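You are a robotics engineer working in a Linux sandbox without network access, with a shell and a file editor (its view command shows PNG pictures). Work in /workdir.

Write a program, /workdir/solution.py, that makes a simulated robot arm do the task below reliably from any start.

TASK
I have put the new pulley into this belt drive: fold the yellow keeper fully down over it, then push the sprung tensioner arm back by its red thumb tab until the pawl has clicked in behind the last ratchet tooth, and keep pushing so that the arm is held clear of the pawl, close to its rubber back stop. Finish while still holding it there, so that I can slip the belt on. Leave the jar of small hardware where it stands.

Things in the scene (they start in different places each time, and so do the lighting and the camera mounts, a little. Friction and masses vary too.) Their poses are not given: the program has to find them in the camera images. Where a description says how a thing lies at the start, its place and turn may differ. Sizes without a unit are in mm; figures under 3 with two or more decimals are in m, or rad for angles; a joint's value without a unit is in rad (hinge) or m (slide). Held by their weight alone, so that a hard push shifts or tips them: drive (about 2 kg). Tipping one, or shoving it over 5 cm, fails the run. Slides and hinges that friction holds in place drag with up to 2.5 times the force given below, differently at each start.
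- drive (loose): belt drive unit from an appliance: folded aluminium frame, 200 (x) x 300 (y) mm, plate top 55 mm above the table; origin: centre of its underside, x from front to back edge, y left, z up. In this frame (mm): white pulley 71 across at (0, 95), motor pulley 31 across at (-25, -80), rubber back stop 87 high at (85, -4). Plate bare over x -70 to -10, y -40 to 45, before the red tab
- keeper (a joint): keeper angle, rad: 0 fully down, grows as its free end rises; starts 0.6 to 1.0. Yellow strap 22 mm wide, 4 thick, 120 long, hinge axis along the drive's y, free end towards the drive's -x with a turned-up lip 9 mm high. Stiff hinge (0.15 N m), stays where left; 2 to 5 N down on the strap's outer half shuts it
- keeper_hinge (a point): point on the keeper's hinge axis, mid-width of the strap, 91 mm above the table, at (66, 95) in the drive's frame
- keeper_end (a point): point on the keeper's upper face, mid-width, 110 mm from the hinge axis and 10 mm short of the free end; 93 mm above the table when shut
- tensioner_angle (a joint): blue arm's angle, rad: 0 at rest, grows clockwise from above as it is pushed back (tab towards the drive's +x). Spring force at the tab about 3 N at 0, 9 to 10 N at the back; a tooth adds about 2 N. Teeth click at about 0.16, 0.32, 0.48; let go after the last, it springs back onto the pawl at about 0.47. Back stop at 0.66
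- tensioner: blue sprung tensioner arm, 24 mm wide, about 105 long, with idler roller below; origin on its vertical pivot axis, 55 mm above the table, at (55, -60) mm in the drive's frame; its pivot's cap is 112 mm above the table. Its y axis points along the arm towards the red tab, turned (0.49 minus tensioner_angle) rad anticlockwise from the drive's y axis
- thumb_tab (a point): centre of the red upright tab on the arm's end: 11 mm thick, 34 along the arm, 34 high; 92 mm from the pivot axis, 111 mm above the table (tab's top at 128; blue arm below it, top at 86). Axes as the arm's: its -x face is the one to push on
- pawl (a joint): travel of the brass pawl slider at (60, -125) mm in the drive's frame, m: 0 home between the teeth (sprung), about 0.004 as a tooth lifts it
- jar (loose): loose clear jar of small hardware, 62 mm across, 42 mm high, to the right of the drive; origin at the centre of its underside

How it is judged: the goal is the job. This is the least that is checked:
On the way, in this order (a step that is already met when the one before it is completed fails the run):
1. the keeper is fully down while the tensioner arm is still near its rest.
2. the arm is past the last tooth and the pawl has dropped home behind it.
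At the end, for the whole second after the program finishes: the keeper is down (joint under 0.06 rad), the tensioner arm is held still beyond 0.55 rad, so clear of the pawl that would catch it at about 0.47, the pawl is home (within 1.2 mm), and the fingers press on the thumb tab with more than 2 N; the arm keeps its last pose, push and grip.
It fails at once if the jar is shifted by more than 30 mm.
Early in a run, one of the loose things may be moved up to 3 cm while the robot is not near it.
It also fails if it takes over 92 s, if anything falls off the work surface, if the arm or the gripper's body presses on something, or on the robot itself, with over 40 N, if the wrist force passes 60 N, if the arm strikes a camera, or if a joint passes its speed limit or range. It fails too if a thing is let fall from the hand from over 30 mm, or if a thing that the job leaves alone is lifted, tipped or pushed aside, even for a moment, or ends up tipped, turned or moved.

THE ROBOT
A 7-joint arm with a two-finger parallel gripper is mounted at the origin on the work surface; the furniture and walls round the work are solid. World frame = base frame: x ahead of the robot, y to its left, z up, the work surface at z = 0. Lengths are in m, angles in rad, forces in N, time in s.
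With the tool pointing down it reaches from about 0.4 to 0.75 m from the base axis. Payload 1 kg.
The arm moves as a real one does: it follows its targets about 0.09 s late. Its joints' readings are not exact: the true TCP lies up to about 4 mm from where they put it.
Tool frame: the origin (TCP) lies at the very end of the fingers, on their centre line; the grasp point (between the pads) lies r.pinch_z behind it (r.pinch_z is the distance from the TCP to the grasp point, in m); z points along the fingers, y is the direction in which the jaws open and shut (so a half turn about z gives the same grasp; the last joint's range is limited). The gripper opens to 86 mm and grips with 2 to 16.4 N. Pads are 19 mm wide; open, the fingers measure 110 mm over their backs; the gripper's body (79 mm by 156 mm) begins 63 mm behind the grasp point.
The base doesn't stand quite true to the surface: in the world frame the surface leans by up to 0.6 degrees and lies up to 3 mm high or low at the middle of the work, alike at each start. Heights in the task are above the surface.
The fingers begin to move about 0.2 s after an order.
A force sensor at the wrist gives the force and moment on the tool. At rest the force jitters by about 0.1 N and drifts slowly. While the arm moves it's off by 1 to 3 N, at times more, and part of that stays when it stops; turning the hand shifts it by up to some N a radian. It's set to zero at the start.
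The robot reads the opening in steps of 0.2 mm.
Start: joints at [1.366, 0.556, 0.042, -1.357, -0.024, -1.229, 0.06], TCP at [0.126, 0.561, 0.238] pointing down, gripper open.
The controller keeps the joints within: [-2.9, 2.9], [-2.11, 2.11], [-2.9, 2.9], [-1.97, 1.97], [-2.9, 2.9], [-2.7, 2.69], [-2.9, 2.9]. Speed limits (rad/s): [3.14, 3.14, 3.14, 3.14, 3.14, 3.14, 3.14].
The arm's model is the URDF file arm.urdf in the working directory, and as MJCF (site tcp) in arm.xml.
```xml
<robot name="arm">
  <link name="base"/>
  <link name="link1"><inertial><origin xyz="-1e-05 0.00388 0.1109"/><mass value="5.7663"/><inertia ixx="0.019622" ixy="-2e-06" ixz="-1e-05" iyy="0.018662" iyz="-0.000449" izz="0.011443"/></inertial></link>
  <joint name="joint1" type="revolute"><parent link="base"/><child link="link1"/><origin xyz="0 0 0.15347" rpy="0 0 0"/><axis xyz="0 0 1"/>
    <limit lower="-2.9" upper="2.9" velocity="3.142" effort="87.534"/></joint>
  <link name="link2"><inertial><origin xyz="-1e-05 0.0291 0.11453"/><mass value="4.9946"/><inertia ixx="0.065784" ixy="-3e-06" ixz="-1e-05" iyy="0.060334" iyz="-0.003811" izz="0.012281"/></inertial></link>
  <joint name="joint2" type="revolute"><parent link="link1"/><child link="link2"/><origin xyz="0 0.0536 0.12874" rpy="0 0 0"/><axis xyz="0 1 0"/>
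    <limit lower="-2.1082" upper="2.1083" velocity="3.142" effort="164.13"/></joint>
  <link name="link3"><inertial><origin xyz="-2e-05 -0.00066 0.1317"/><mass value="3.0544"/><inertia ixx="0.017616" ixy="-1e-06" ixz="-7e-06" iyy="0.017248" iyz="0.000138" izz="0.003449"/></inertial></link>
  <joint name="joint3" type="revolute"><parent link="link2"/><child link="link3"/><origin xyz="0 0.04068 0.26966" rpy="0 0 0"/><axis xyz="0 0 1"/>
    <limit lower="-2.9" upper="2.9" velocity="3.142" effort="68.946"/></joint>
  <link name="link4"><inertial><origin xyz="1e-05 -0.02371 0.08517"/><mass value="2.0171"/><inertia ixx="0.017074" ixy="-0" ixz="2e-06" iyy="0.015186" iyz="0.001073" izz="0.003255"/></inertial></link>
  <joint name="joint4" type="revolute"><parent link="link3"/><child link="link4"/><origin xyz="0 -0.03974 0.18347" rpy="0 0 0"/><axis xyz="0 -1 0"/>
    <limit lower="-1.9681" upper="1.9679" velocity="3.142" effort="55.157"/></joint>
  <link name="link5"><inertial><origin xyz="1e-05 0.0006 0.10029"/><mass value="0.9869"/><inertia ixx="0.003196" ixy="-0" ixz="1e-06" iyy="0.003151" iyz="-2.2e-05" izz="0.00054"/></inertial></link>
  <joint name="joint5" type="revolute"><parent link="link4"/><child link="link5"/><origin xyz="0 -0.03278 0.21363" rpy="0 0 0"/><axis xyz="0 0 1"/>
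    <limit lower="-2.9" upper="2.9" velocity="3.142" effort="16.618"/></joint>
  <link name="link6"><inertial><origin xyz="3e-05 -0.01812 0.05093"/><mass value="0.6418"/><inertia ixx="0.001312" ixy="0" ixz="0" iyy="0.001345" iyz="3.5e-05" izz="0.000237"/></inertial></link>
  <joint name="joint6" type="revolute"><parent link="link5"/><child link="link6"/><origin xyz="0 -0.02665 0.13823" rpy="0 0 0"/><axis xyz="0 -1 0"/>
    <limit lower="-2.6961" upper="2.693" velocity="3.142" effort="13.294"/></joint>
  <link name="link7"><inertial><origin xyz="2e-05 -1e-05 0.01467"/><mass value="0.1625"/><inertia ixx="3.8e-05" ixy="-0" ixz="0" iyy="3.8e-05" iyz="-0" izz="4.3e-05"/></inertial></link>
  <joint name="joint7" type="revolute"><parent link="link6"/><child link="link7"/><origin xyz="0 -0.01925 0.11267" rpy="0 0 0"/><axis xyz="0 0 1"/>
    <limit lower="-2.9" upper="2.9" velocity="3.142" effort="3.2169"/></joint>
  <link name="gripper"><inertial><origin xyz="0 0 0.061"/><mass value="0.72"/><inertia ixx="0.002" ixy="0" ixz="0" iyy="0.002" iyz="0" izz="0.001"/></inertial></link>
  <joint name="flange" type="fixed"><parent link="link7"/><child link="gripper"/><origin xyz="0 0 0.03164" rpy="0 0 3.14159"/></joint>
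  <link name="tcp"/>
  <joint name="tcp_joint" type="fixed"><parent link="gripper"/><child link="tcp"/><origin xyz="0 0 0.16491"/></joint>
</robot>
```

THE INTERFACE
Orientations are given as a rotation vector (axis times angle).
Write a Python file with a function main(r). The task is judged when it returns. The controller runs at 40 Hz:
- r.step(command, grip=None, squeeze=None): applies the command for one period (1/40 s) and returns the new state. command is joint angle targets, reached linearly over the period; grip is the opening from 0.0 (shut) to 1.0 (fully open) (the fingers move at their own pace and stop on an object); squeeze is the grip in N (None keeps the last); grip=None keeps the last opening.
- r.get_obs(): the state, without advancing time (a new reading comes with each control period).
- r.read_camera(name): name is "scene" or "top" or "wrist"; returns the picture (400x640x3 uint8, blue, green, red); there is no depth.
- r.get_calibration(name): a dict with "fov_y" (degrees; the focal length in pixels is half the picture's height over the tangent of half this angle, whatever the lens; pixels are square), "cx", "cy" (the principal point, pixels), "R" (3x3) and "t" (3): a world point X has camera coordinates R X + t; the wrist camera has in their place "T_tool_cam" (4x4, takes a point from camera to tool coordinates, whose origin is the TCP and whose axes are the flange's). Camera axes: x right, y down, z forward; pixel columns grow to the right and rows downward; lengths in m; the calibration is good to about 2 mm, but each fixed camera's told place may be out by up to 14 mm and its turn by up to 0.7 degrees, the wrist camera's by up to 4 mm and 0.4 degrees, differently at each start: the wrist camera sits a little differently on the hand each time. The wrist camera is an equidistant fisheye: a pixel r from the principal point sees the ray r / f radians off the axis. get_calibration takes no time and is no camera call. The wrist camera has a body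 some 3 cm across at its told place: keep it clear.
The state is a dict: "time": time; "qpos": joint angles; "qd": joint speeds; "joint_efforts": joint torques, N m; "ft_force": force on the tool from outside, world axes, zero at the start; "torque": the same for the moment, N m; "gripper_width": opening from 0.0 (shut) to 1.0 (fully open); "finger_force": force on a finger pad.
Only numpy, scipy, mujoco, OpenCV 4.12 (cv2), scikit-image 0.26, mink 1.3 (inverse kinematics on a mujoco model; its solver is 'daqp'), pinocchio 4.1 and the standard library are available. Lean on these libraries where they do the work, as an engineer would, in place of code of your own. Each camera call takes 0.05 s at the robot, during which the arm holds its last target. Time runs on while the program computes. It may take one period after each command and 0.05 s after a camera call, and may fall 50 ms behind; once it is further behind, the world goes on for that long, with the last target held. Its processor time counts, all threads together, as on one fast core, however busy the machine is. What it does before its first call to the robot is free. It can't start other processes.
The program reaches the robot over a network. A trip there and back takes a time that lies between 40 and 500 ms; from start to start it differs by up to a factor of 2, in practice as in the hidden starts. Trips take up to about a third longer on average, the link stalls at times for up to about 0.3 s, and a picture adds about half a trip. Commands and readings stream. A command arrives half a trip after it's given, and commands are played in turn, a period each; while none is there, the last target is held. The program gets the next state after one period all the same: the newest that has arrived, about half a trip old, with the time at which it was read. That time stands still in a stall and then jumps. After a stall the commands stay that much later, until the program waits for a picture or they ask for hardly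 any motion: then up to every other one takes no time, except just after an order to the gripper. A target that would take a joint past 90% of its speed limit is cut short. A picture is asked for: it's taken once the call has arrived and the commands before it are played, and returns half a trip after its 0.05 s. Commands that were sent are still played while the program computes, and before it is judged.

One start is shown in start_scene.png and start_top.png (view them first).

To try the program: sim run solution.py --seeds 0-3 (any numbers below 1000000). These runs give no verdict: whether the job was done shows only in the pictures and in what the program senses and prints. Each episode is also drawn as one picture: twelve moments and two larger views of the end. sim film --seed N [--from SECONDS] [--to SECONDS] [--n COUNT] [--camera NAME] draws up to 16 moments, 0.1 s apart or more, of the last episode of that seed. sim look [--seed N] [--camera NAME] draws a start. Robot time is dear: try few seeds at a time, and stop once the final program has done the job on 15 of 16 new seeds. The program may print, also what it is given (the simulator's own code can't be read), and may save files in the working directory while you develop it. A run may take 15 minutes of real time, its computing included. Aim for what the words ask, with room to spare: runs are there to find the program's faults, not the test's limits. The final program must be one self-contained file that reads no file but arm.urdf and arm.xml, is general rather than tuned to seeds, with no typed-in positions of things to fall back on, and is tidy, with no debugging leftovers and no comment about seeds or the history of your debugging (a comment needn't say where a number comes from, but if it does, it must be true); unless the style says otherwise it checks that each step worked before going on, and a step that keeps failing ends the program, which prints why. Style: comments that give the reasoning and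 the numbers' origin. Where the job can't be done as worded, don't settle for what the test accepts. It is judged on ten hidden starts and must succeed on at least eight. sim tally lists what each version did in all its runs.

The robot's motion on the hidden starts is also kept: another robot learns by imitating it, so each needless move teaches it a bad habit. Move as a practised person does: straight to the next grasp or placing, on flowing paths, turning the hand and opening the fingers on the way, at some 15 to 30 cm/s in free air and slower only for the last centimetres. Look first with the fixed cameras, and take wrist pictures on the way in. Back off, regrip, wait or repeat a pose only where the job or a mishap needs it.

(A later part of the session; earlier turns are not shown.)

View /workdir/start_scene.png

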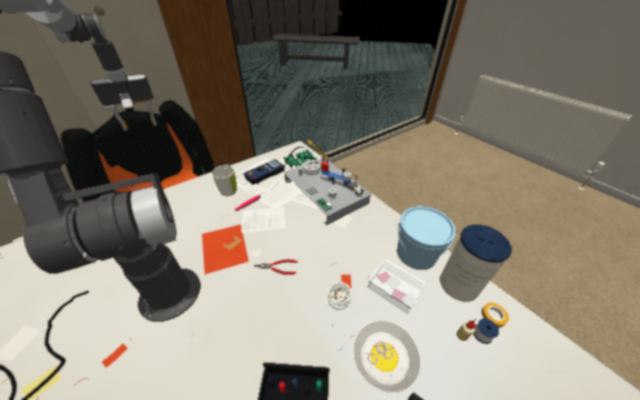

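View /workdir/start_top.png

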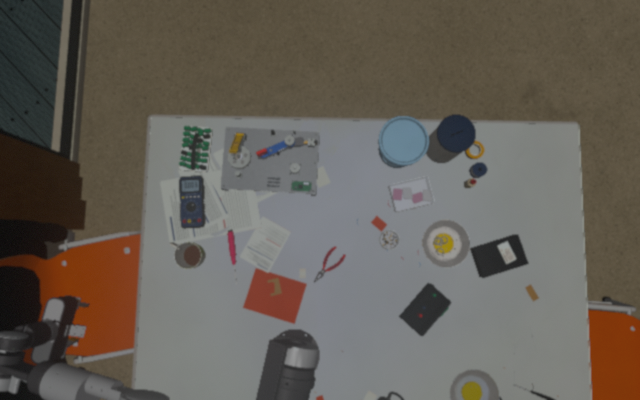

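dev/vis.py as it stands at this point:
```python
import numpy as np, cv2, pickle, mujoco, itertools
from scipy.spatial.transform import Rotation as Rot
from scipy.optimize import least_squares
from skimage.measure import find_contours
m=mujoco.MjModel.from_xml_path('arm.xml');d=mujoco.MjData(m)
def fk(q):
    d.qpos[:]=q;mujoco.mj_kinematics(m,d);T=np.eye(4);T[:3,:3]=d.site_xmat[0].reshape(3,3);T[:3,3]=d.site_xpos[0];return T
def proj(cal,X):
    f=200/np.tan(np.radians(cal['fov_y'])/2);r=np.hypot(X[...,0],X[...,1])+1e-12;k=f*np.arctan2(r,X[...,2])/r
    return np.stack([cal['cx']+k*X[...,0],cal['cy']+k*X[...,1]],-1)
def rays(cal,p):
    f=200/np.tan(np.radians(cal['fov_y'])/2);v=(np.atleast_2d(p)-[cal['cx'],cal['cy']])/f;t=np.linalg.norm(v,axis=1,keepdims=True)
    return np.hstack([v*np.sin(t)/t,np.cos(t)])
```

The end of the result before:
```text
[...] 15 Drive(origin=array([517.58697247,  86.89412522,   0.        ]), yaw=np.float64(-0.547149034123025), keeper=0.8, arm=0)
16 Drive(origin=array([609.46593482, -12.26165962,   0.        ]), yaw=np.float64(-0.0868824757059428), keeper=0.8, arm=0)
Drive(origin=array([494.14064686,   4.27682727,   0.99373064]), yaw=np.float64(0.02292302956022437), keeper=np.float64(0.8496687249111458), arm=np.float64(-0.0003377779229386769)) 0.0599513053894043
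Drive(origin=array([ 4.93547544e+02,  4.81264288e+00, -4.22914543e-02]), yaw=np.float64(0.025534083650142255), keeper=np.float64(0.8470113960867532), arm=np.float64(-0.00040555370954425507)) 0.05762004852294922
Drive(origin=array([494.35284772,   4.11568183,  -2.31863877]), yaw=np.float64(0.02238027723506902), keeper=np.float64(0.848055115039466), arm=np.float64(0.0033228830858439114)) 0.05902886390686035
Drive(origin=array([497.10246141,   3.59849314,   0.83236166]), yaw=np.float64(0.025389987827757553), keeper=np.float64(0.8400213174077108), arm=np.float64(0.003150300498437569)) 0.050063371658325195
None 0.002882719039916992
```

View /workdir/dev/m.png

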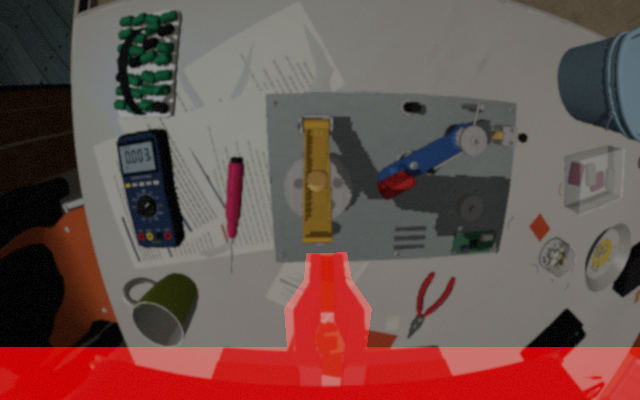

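```bash
cd /workdir; cat > dev/run.sh <<'E'
cat solution.py dev/wrap.py > dev/rec.py
sim run dev/rec.py --seeds $1 | tee dev/out.txt
python3 - <<'P'
import re,os
s=None
for l in open('dev/out.txt'):
    m=re.match(r'seed (\d+):',l)
    if m:s=m[1]
    m=re.search(r'dev/rec_\d+.pkl',l)
    if m:os.rename(m[0],f'dev/r{s}.pkl')
P
E
cat > dev/show.py <<'E'
import sys;sys.path.insert(0,'dev')
from vis import *
np.set_printoptions(suppress=True,precision=1,linewidth=170)
D=pickle.load(open(f'dev/r{sys.argv[1]}.pkl','rb'));k=int(sys.argv[2]) if len(sys.argv)>2 else 3
P=[p for p in D['pics'] if p[0]=='wrist'][1:]
print([(p[3],round(p[2]['time'],2)) for p in D['pics']])
for i,(q,s) in enumerate(D['log']):
    if i>P[0][3] and i%k==0:print(i,round(s['time'],2),fk(q)[:3,3]*1000,fk(s['qpos'])[:3,3]*1000,s['ft_force'])
cv2.imwrite('dev/m.png',np.vstack([cv2.resize(cv2.convertScaleAbs(p[1][:340],alpha=1.3),None,fx=2,fy=2,interpolation=cv2.INTER_CUBIC) for p in P[:3]]))
E
bash dev/run.sh 2; python3 dev/show.py 2 2
```

View /workdir/dev/m.png

```text
seed 2: ran (16.04 s, 0.23 s of it while the program computed)
  peaks (forces smoothed over 0.04 s; joint_speed as a share of its limit): {'wrist_N': 19.61, 'joint_speed': 0.3}
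  printed:
    Drive(origin=array([493.72921277,   4.21637688,  -0.9273472 ]), yaw=np.float64(0.020671051969003776), keeper=np.float64(0.8317713751873453), arm=np.float64(7.494428227608545e-06))
    Drive(origin=array([497.2371026 ,   4.1194113 ,   0.51658824]), yaw=np.float64(0.022049177115270015), keeper=np.float64(-0.0164840504003317), arm=np.float64(-0.0027187211212697047))
    Drive(origin=array([4.94797485e+02, 4.99741848e+00, 2.02173523e-01]), yaw=np.float64(0.023318704084832383), keeper=np.float64(-0.009266747762197344), arm=np.float64(0.5974989708309952)) [-9.49130547 -2.61937318  8.11937162]
    dev/rec_2235902.pkl
seed 2 drawn, picture: /workdir/pics/film_3_2.png
1 run
[(0, 0.33), (0, 0.84), (125, 4.46), (273, 8.73), (414, 12.85), (414, 13.44)]
126 4.59 [507.8 131.6 230. ] [507.6 132.  230.1] [-1.4 -0.4  0.1]
128 4.62 [508.  131.1 229.8] [507.7 131.8 230.1] [-1.3 -0.7  0.1]
130 4.69 [508.5 129.7 229.3] [507.8 131.5 230.1] [-1.2 -0.9  0.2]
132 4.74 [509.4 127.3 228.2] [507.7 131.9 230. ] [-1.3 -0.6  0. ]
134 4.79 [510.9 123.7 226.1] [507.7 132.  230. ] [-1.3 -0.4 -0. ]
136 4.84 [513.  119.3 222.8] [507.8 131.7 230.1] [-1.2 -0.4 -0. ]
138 4.89 [515.5 114.5 217.7] [507.8 131.5 230. ] [-1.3 -0.9 -0. ]
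140 4.93 [518.2 110.  211.1] [507.8 131.4 230. ] [-1.3 -0.7  0. ]
142 4.99 [520.7 106.4 203.3] [507.9 131.3 230. ] [-1.5 -0.5 -0.2]
144 5.04 [522.7 103.6 194.9] [508.1 130.7 229.8] [-1.9 -0.3 -0.1]
146 5.09 [523.9 101.7 186.3] [508.4 129.1 229.4] [-1.4 -0.3 -0.3]
148 5.13 [524.  100.6 178.2] [509.5 127.  228.6] [-2.1 -0.6 -0. ]
150 5.18 [522.5 100.  171.6] [512.2 123.5 226.9] [-1.5 -0.5 -0.2]
152 5.23 [519.4  99.8 167.3] [515.2 119.2 224.3] [-1.5 -0.5  0. ]
154 5.28 [515.5  99.7 164.7] [518.7 115.  220.2] [-1.1 -0.5  1. ]
156 5.34 [511.5  99.6 162.6] [521.7 109.7 212.2] [-1.2 -0.6  0.5]
158 5.38 [507.7  99.5 160.3] [522.9 105.9 204.9] [-1.5 -0.5 -0.5]
160 5.42 [503.9  99.4 157.9] [524.  103.5 198.8] [-2.  -0.5 -0.1]
162 5.49 [500.3  99.4 155.2] [525.9 100.4 185.5] [-1.3 -0.7 -0.2]
164 5.53 [496.7  99.3 152.4] [525.7  99.5 178.5] [-1.4 -0.6 -0.2]
166 5.58 [493.4  99.2 149.4] [523.8  98.7 171.3] [-1.6 -0.  -0.4]
168 5.64 [490.2  99.2 146.3] [519.8  98.3 165.7] [-1.3 -0.1 -0.7]
170 5.67 [487.1  99.1 143. ] [517.5  97.9 163.6] [-1.3 -0.8  0.2]
172 5.72 [484.2  99.  139.6] [514.9  97.2 160.4] [-0.4 -0.6  0.4]
174 5.77 [481.4  99.  136. ] [510.8  96.1 156.6] [-0.4 -0.5  2.2]
176 5.84 [478.8  98.9 132.3] [509.   96.2 155.3] [ 2.3 -1.1  2.8]
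178 5.89 [476.4  98.9 128.5] [506.4  96.2 153.2] [ 4.3 -1.6  0.5]
180 5.92 [474.2  98.8 124.6] [504.5  96.2 151.8] [ 4.4 -1.7  0.3]
182 5.99 [472.2  98.8 120.6] [497.6  96.5 147.9] [ 3.1 -1.3  0.6]
184 6.03 [470.3  98.8 116.5] [495.3  96.7 146. ] [ 3.6 -1.1  1.2]
186 6.09 [468.6  98.7 112.4] [490.3  96.8 141.9] [ 2.9 -1.4  1.2]
188 6.12 [467.1  98.7 108.1] [487.7  97.  139.8] [ 3.2 -1.4  1.4]
190 6.19 [465.8  98.7 103.8] [483.1  97.4 135.3] [ 2.8 -1.2  1.6]
192 6.22 [464.8  98.6  99.8] [481.1  97.5 133. ] [ 2.8 -1.2  1.5]
194 6.29 [464.1  98.6  96.6] [477.4  97.7 128.9] [ 2.7 -1.3  1.6]
196 6.34 [463.7  98.6  94.6] [475.2  97.9 126.3] [ 2.3 -0.9  1.7]
198 6.38 [463.6  98.6  93.6] [474.1  98.  124.2] [ 2.3 -1.2  1.8]
200 6.44 [463.5  98.6  93.1] [472.4  98.2 120.4] [ 2.7 -1.5  2.9]
202 6.48 [463.5  98.6  92.8] [470.7  98.3 116.5] [ 2.6 -1.1  2.8]
204 6.54 [463.5  98.6  92.4] [468.1  98.5 110.6] [ 2.8 -1.4  2.4]
206 6.59 [463.5  98.6  92.1] [466.5  98.6 105.8] [ 2.  -1.2  2.4]
208 6.63 [463.5  98.6  91.7] [465.3  98.7 101.9] [ 1.5 -1.1  2.4]
210 6.69 [463.5  98.6  91.4] [463.7  98.6  97.3] [ 1.6 -0.5  1.8]
212 6.74 [463.5  98.6  91. ] [462.9  98.6  94.8] [ 1.8 -0.4  2.2]
214 6.78 [463.5  98.6  90.7] [462.8  98.6  93.8] [ 1.3 -0.3  4.3]
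216 6.83 [463.5  98.6  90.3] [462.9  98.6  93.7] [ 0.3 -0.2  7.1]
218 6.88 [463.5  98.6  90. ] [462.9  98.6  93.7] [-0.4 -0.6  8.3]
220 6.93 [463.5  98.6  90.1] [462.9  98.6  93.7] [-1.  -0.2  9.3]
222 6.98 [463.5  98.6  90.7] [462.9  98.6  93.6] [-1.3 -0.3 11.3]
224 7.03 [463.5  98.4  92.2] [462.9  98.6  93.6] [-1.8  0.  12.6]
226 7.08 [463.5  97.9  94.9] [462.9  98.6  93.5] [-2.2 -0.  14.3]
228 7.13 [463.4  96.4  98.8] [462.9  98.6  93.5] [-2.6 -0.1 15.8]
230 7.18 [463.3  93.6 103. ] [462.9  98.6  93.5] [-3.1 -0.  17.4]
232 7.22 [463.3  89.3 107.1] [462.9  98.6  93.4] [-3.2  0.1 18.4]
234 7.27 [463.2  83.9 110.4] [462.9  98.6  93.4] [-3.7  0.1 19.8]
236 7.34 [463.3  77.9 112.9] [462.9  98.6  93.4] [-3.9  0.1 19.5]
238 7.39 [463.4  71.8 114.6] [462.9  98.6  93.4] [-3.7  0.1 19.6]
240 7.43 [463.7  65.6 115.7] [462.9  98.6  93.4] [-2.1  0.1 17.5]
242 7.47 [464.2  59.4 116.3] [462.8  98.6  93.6] [ 0.8 -0.  10.1]
244 7.54 [464.8  53.3 116.5] [456.6  97.   94.2] [-1.8  0.2 -1.1]
246 7.59 [465.6  47.2 116.2] [453.9  94.2  97. ] [-3.4 -0.4 -0.4]
248 7.64 [466.6  41.2 115.7] [458.3  91.1 101.5] [ 1.4 -0.4  1.2]
250 7.68 [467.9  35.3 114.7] [456.7  87.4 103.7] [-0.8 -0.9  0.6]
252 7.72 [469.5  29.6 113.3] [454.8  83.8 104.9] [-3.3 -0.5 -1. ]
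254 7.78 [471.5  24.3 111.6] [458.2  75.8 108.5] [-1.  -0.5 -0.1]
256 7.83 [473.8  20.  109.6] [458.5  69.5 110.1] [-1.5 -2.   0.3]
258 7.89 [476.1  16.7 107.5] [458.4  62.6 110.6] [-2.  -1.3  0.1]
260 7.92 [478.2  14.5 105.7] [459.4  58.7 110.9] [-1.3 -0.7  0.5]
262 7.99 [479.9  13.3 104.4] [460.2  50.3 110.9] [-1.8 -0.2  0.3]
264 8.03 [480.9  12.7 103.5] [460.3  46.2 110.7] [-1.4 -0.7  0.1]
266 8.08 [481.3  12.5 103.2] [461.3  39.4 110.9] [-1.1 -0.3  0.4]
268 8.12 [481.4  12.4 103.1] [461.8  34.5 110.9] [-0.6 -0.5  1.5]
270 8.18 [481.4  12.4 103.1] [462.4  28.1 108.9] [-1.4 -1.4  0.7]
272 8.23 [481.4  12.4 103.1] [464.1  23.4 106.7] [-1.1 -1.   0. ]
274 8.88 [481.5  12.5 103.1] [480.3  13.3 102.4] [-0.7 -0.7 -0.2]
276 8.92 [482.   12.7 103.1] [480.6  13.  102.5] [-0.8 -0.8 -0.1]
278 8.97 [483.3  13.2 103.3] [480.8  12.8 102.6] [-0.7 -0.8 -0.1]
280 9.02 [485.4  14.1 103.5] [480.9  12.8 102.6] [-0.9 -0.7 -0.1]
282 9.07 [487.9  15.1 103.7] [481.   12.7 102.7] [-0.7 -0.8 -0.1]
284 9.12 [490.5  16.2 104. ] [481.1  12.6 102.7] [-0.7 -0.8 -0.1]
286 9.18 [493.   17.2 104.3] [481.1  12.6 102.7] [-0.8 -0.6 -0.2]
288 9.22 [495.   18.1 104.4] [481.2  12.6 102.7] [-0.8 -0.6 -0.2]
290 9.26 [496.4  19.  104.5] [481.3  12.6 102.8] [-0.8 -0.6 -0.3]
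292 9.32 [497.3  19.7 104.5] [482.1  12.6 103.2] [-1.3 -0.8 -0.3]
294 9.38 [498.2  20.4 104.5] [484.6  12.8 104.1] [-1.  -0.8  0.3]
296 9.43 [499.2  21.  104.5] [487.1  13.  104.6] [-0.8 -0.5  0.4]
298 9.47 [500.1  21.7 104.5] [489.   13.2 104.6] [-0.6 -0.8 -0.1]
300 9.52 [501.1  22.4 104.5] [491.3  13.9 104.6] [-1.1 -1.3 -0.2]
302 9.57 [502.   23.  104.5] [493.7  15.3 104.6] [-0.3 -0.8 -0.1]
304 9.62 [503.   23.7 104.5] [494.8  16.1 104.6] [-2.1 -2.3  1.8]
306 9.67 [504.   24.3 104.5] [494.7  16.2 104.5] [-3.7 -2.1  2.7]
308 9.71 [505.   24.9 104.5] [495.3  16.7 104.4] [-3.3 -3.4  3. ]
310 9.77 [506.   25.5 104.5] [497.1  18.  104.5] [-2.9 -3.5  1.7]
312 9.82 [507.   26.1 104.5] [497.9  18.6 104.5] [-3.7 -4.   1.6]
314 9.88 [508.   26.7 104.5] [498.4  19.1 104.4] [-4.7 -4.5  2.8]
316 9.93 [509.   27.2 104.5] [499.1  19.6 104.4] [-5.2 -5.3  3.3]
318 9.97 [510.   27.8 104.5] [500.1  20.3 104.4] [-4.7 -5.6  3.8]
320 10.02 [511.   28.3 104.5] [500.7  20.8 104.4] [-5.3 -5.   3.8]
322 10.07 [512.1  28.8 104.5] [501.6  21.4 104.4] [-5.5 -5.6  4. ]
324 10.12 [513.1  29.3 104.5] [502.2  21.9 104.4] [-5.6 -5.8  3.9]
326 10.18 [514.2  29.8 104.5] [503.1  22.5 104.4] [-6.  -5.4  4.6]
328 10.22 [515.2  30.3 104.5] [503.8  22.9 104.4] [-6.5 -5.8  5. ]
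330 10.26 [516.3  30.8 104.5] [504.2  23.3 104.4] [-6.8 -6.   5.5]
332 10.32 [517.4  31.2 104.5] [505.1  23.8 104.4] [-6.7 -5.7  5.1]
334 10.38 [518.4  31.7 104.5] [505.9  24.3 104.4] [-7.7 -5.8  6. ]
336 10.43 [519.5  32.1 104.5] [508.9  25.7 104.4] [-4.5 -4.8  1.6]
338 10.45 [520.6  32.5 104.5] [510.   26.3 104.3] [-3.9 -5.   3.5]
340 10.51 [521.7  32.9 104.5] [510.2  26.5 104.3] [-5.8 -4.4  4. ]
342 10.57 [522.8  33.3 104.5] [510.7  26.9 104.3] [-6.5 -5.3  4.7]
344 10.62 [523.9  33.7 104.5] [511.5  27.3 104.3] [-7.  -4.9  5.3]
346 10.68 [525.   34.1 104.5] [512.3  27.8 104.3] [-6.9 -4.9  5.5]
348 10.72 [526.1  34.4 104.5] [513.1  28.1 104.3] [-7.2 -4.8  5.8]
350 10.77 [527.2  34.8 104.5] [513.9  28.6 104.3] [-7.7 -5.1  6.2]
352 10.82 [528.3  35.1 104.5] [514.7  29.  104.3] [-8.  -5.5  6.6]
354 10.87 [529.4  35.4 104.5] [515.6  29.4 104.2] [-8.5 -5.3  6.8]
356 10.93 [530.6  35.7 104.5] [516.5  29.8 104.3] [-8.7 -5.3  7.5]
358 10.97 [531.7  36.  104.5] [517.4  30.2 104.2] [-9.1 -4.9  7.8]
360 11.02 [532.8  36.2 104.5] [518.1  30.5 104.3] [-9.5 -5.   7.9]
362 11.07 [533.9  36.5 104.5] [519.5  31.1 104.2] [-8.9 -4.5  7.1]
364 11.12 [535.1  36.7 104.5] [522.4  31.9 104.2] [-6.9 -4.4  4.3]
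366 11.18 [536.1  36.9 104.5] [523.3  32.2 104.1] [-7.6 -4.2  5.2]
368 11.21 [537.2  37.1 104.5] [523.4  32.3 104.1] [-8.2 -4.4  6.6]
370 11.28 [538.2  37.3 104.5] [524.2  32.7 104.1] [-9.3 -4.2  7.7]
372 11.32 [539.1  37.4 104.5] [524.8  32.9 104.1] [-9.7 -4.3  7.6]
374 11.38 [540.   37.6 104.5] [526.   33.3 104.1] [-9.6 -4.9  7.5]
376 11.42 [540.9  37.7 104.5] [526.7  33.5 104.1] [-9.6 -4.1  8.2]
378 11.47 [541.7  37.8 104.5] [527.6  33.8 104.1] [-10.1  -4.3   8.1]
380 11.53 [542.4  37.9 104.5] [528.7  34.1 104.1] [-10.5  -4.1   8.2]
382 11.57 [543.2  38.  104.5] [529.4  34.3 104.1] [-10.8  -4.2   8.6]
384 11.62 [543.9  38.1 104.5] [530.3  34.5 104.1] [-10.7  -3.9   8.9]
386 11.67 [544.5  38.1 104.5] [531.   34.7 104.1] [-11.3  -3.9   9.1]
388 11.72 [545.2  38.2 104.5] [531.7  34.9 104.1] [-11.5  -3.7   9.8]
390 11.77 [545.8  38.2 104.5] [532.4  35.1 104.1] [-11.9  -3.6   9.9]
392 11.82 [546.3  38.3 104.5] [535.1  35.5 104. ] [-8.4 -4.5  5.6]
394 11.87 [546.9  38.3 104.5] [536.6  35.7 103.9] [-8.3 -3.7  7.3]
396 11.93 [547.4  38.4 104.5] [537.   35.8 103.9] [-9.4 -3.8  7. ]
398 11.97 [547.8  38.4 104.5] [537.7  35.9 103.9] [-9.2 -3.5  7.3]
400 12.03 [548.2  38.4 104.5] [538.5  36.  103.9] [-9.4 -3.4  7.1]
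402 12.07 [548.4  38.4 104.5] [539.   36.1 103.9] [-9.4 -3.6  7. ]
404 12.12 [548.7  38.4 104.5] [539.6  36.2 103.9] [-9.5 -3.3  6.9]
406 12.18 [548.9  38.4 104.5] [540.2  36.3 103.9] [-9.5 -3.3  7.1]
408 12.22 [549.   38.4 104.5] [540.6  36.3 103.9] [-9.5 -3.5  7.5]
410 12.28 [549.   38.5 104.5] [541.2  36.4 103.9] [-9.7 -3.7  7.5]
412 12.32 [549.   38.5 104.5] [541.6  36.5 103.9] [-9.9 -3.4  7.5]
414 13.45 [549.   38.5 104.5] [543.2  36.6 103.9] [-10.2  -3.5   7.6]
416 13.52 [549.   38.5 104.5] [543.2  36.6 103.9] [-10.1  -3.4   7.6]
418 13.56 [549.   38.5 104.5] [543.2  36.7 103.9] [-10.1  -3.5   7.7]
420 13.61 [549.   38.5 104.5] [543.2  36.6 103.9] [-10.1  -3.4   7.5]
422 13.65 [549.   38.5 104.5] [543.2  36.6 103.9] [-10.1  -3.4   7.7]
424 13.72 [549.   38.5 104.5] [543.2  36.6 103.9] [-10.   -3.5   7.7]
426 13.77 [549.   38.5 104.5] [543.2  36.6 103.9] [-10.1  -3.3   7.5]
428 13.82 [549.   38.5 104.5] [543.2  36.6 103.9] [-10.1  -3.5   7.8]
430 13.87 [549.   38.5 104.5] [543.2  36.6 103.9] [-10.   -3.4   7.7]
432 13.92 [549.   38.5 104.5] [543.2  36.6 103.9] [-10.1  -3.3   7.6]
434 13.97 [549.   38.5 104.5] [543.2  36.6 103.9] [-10.1  -3.4   7.8]
436 14.01 [549.   38.5 104.5] [543.1  36.7 103.9] [-10.2  -3.5   7.6]
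438 14.07 [549.   38.5 104.5] [543.2  36.6 103.9] [-10.1  -3.4   7.7]
440 14.12 [549.   38.5 104.5] [543.2  36.6 103.9] [-10.1  -3.4   7.6]
442 14.16 [549.   38.5 104.5] [543.2  36.6 103.9] [-10.1  -3.4   7.7]
444 14.21 [549.   38.5 104.5] [543.2  36.6 103.9] [-10.2  -3.5   7.6]
446 14.26 [549.   38.5 104.5] [543.2  36.6 103.9] [-10.1  -3.4   7.7]
448 14.31 [549.   38.5 104.5] [543.2  36.6 103.9] [-10.   -3.5   7.6]
450 14.37 [549.   38.5 104.5] [543.2  36.6 103.9] [-10.1  -3.3   7.6]
452 14.41 [549.   38.5 104.5] [543.2  36.6 103.9] [-10.   -3.5   7.7]
```

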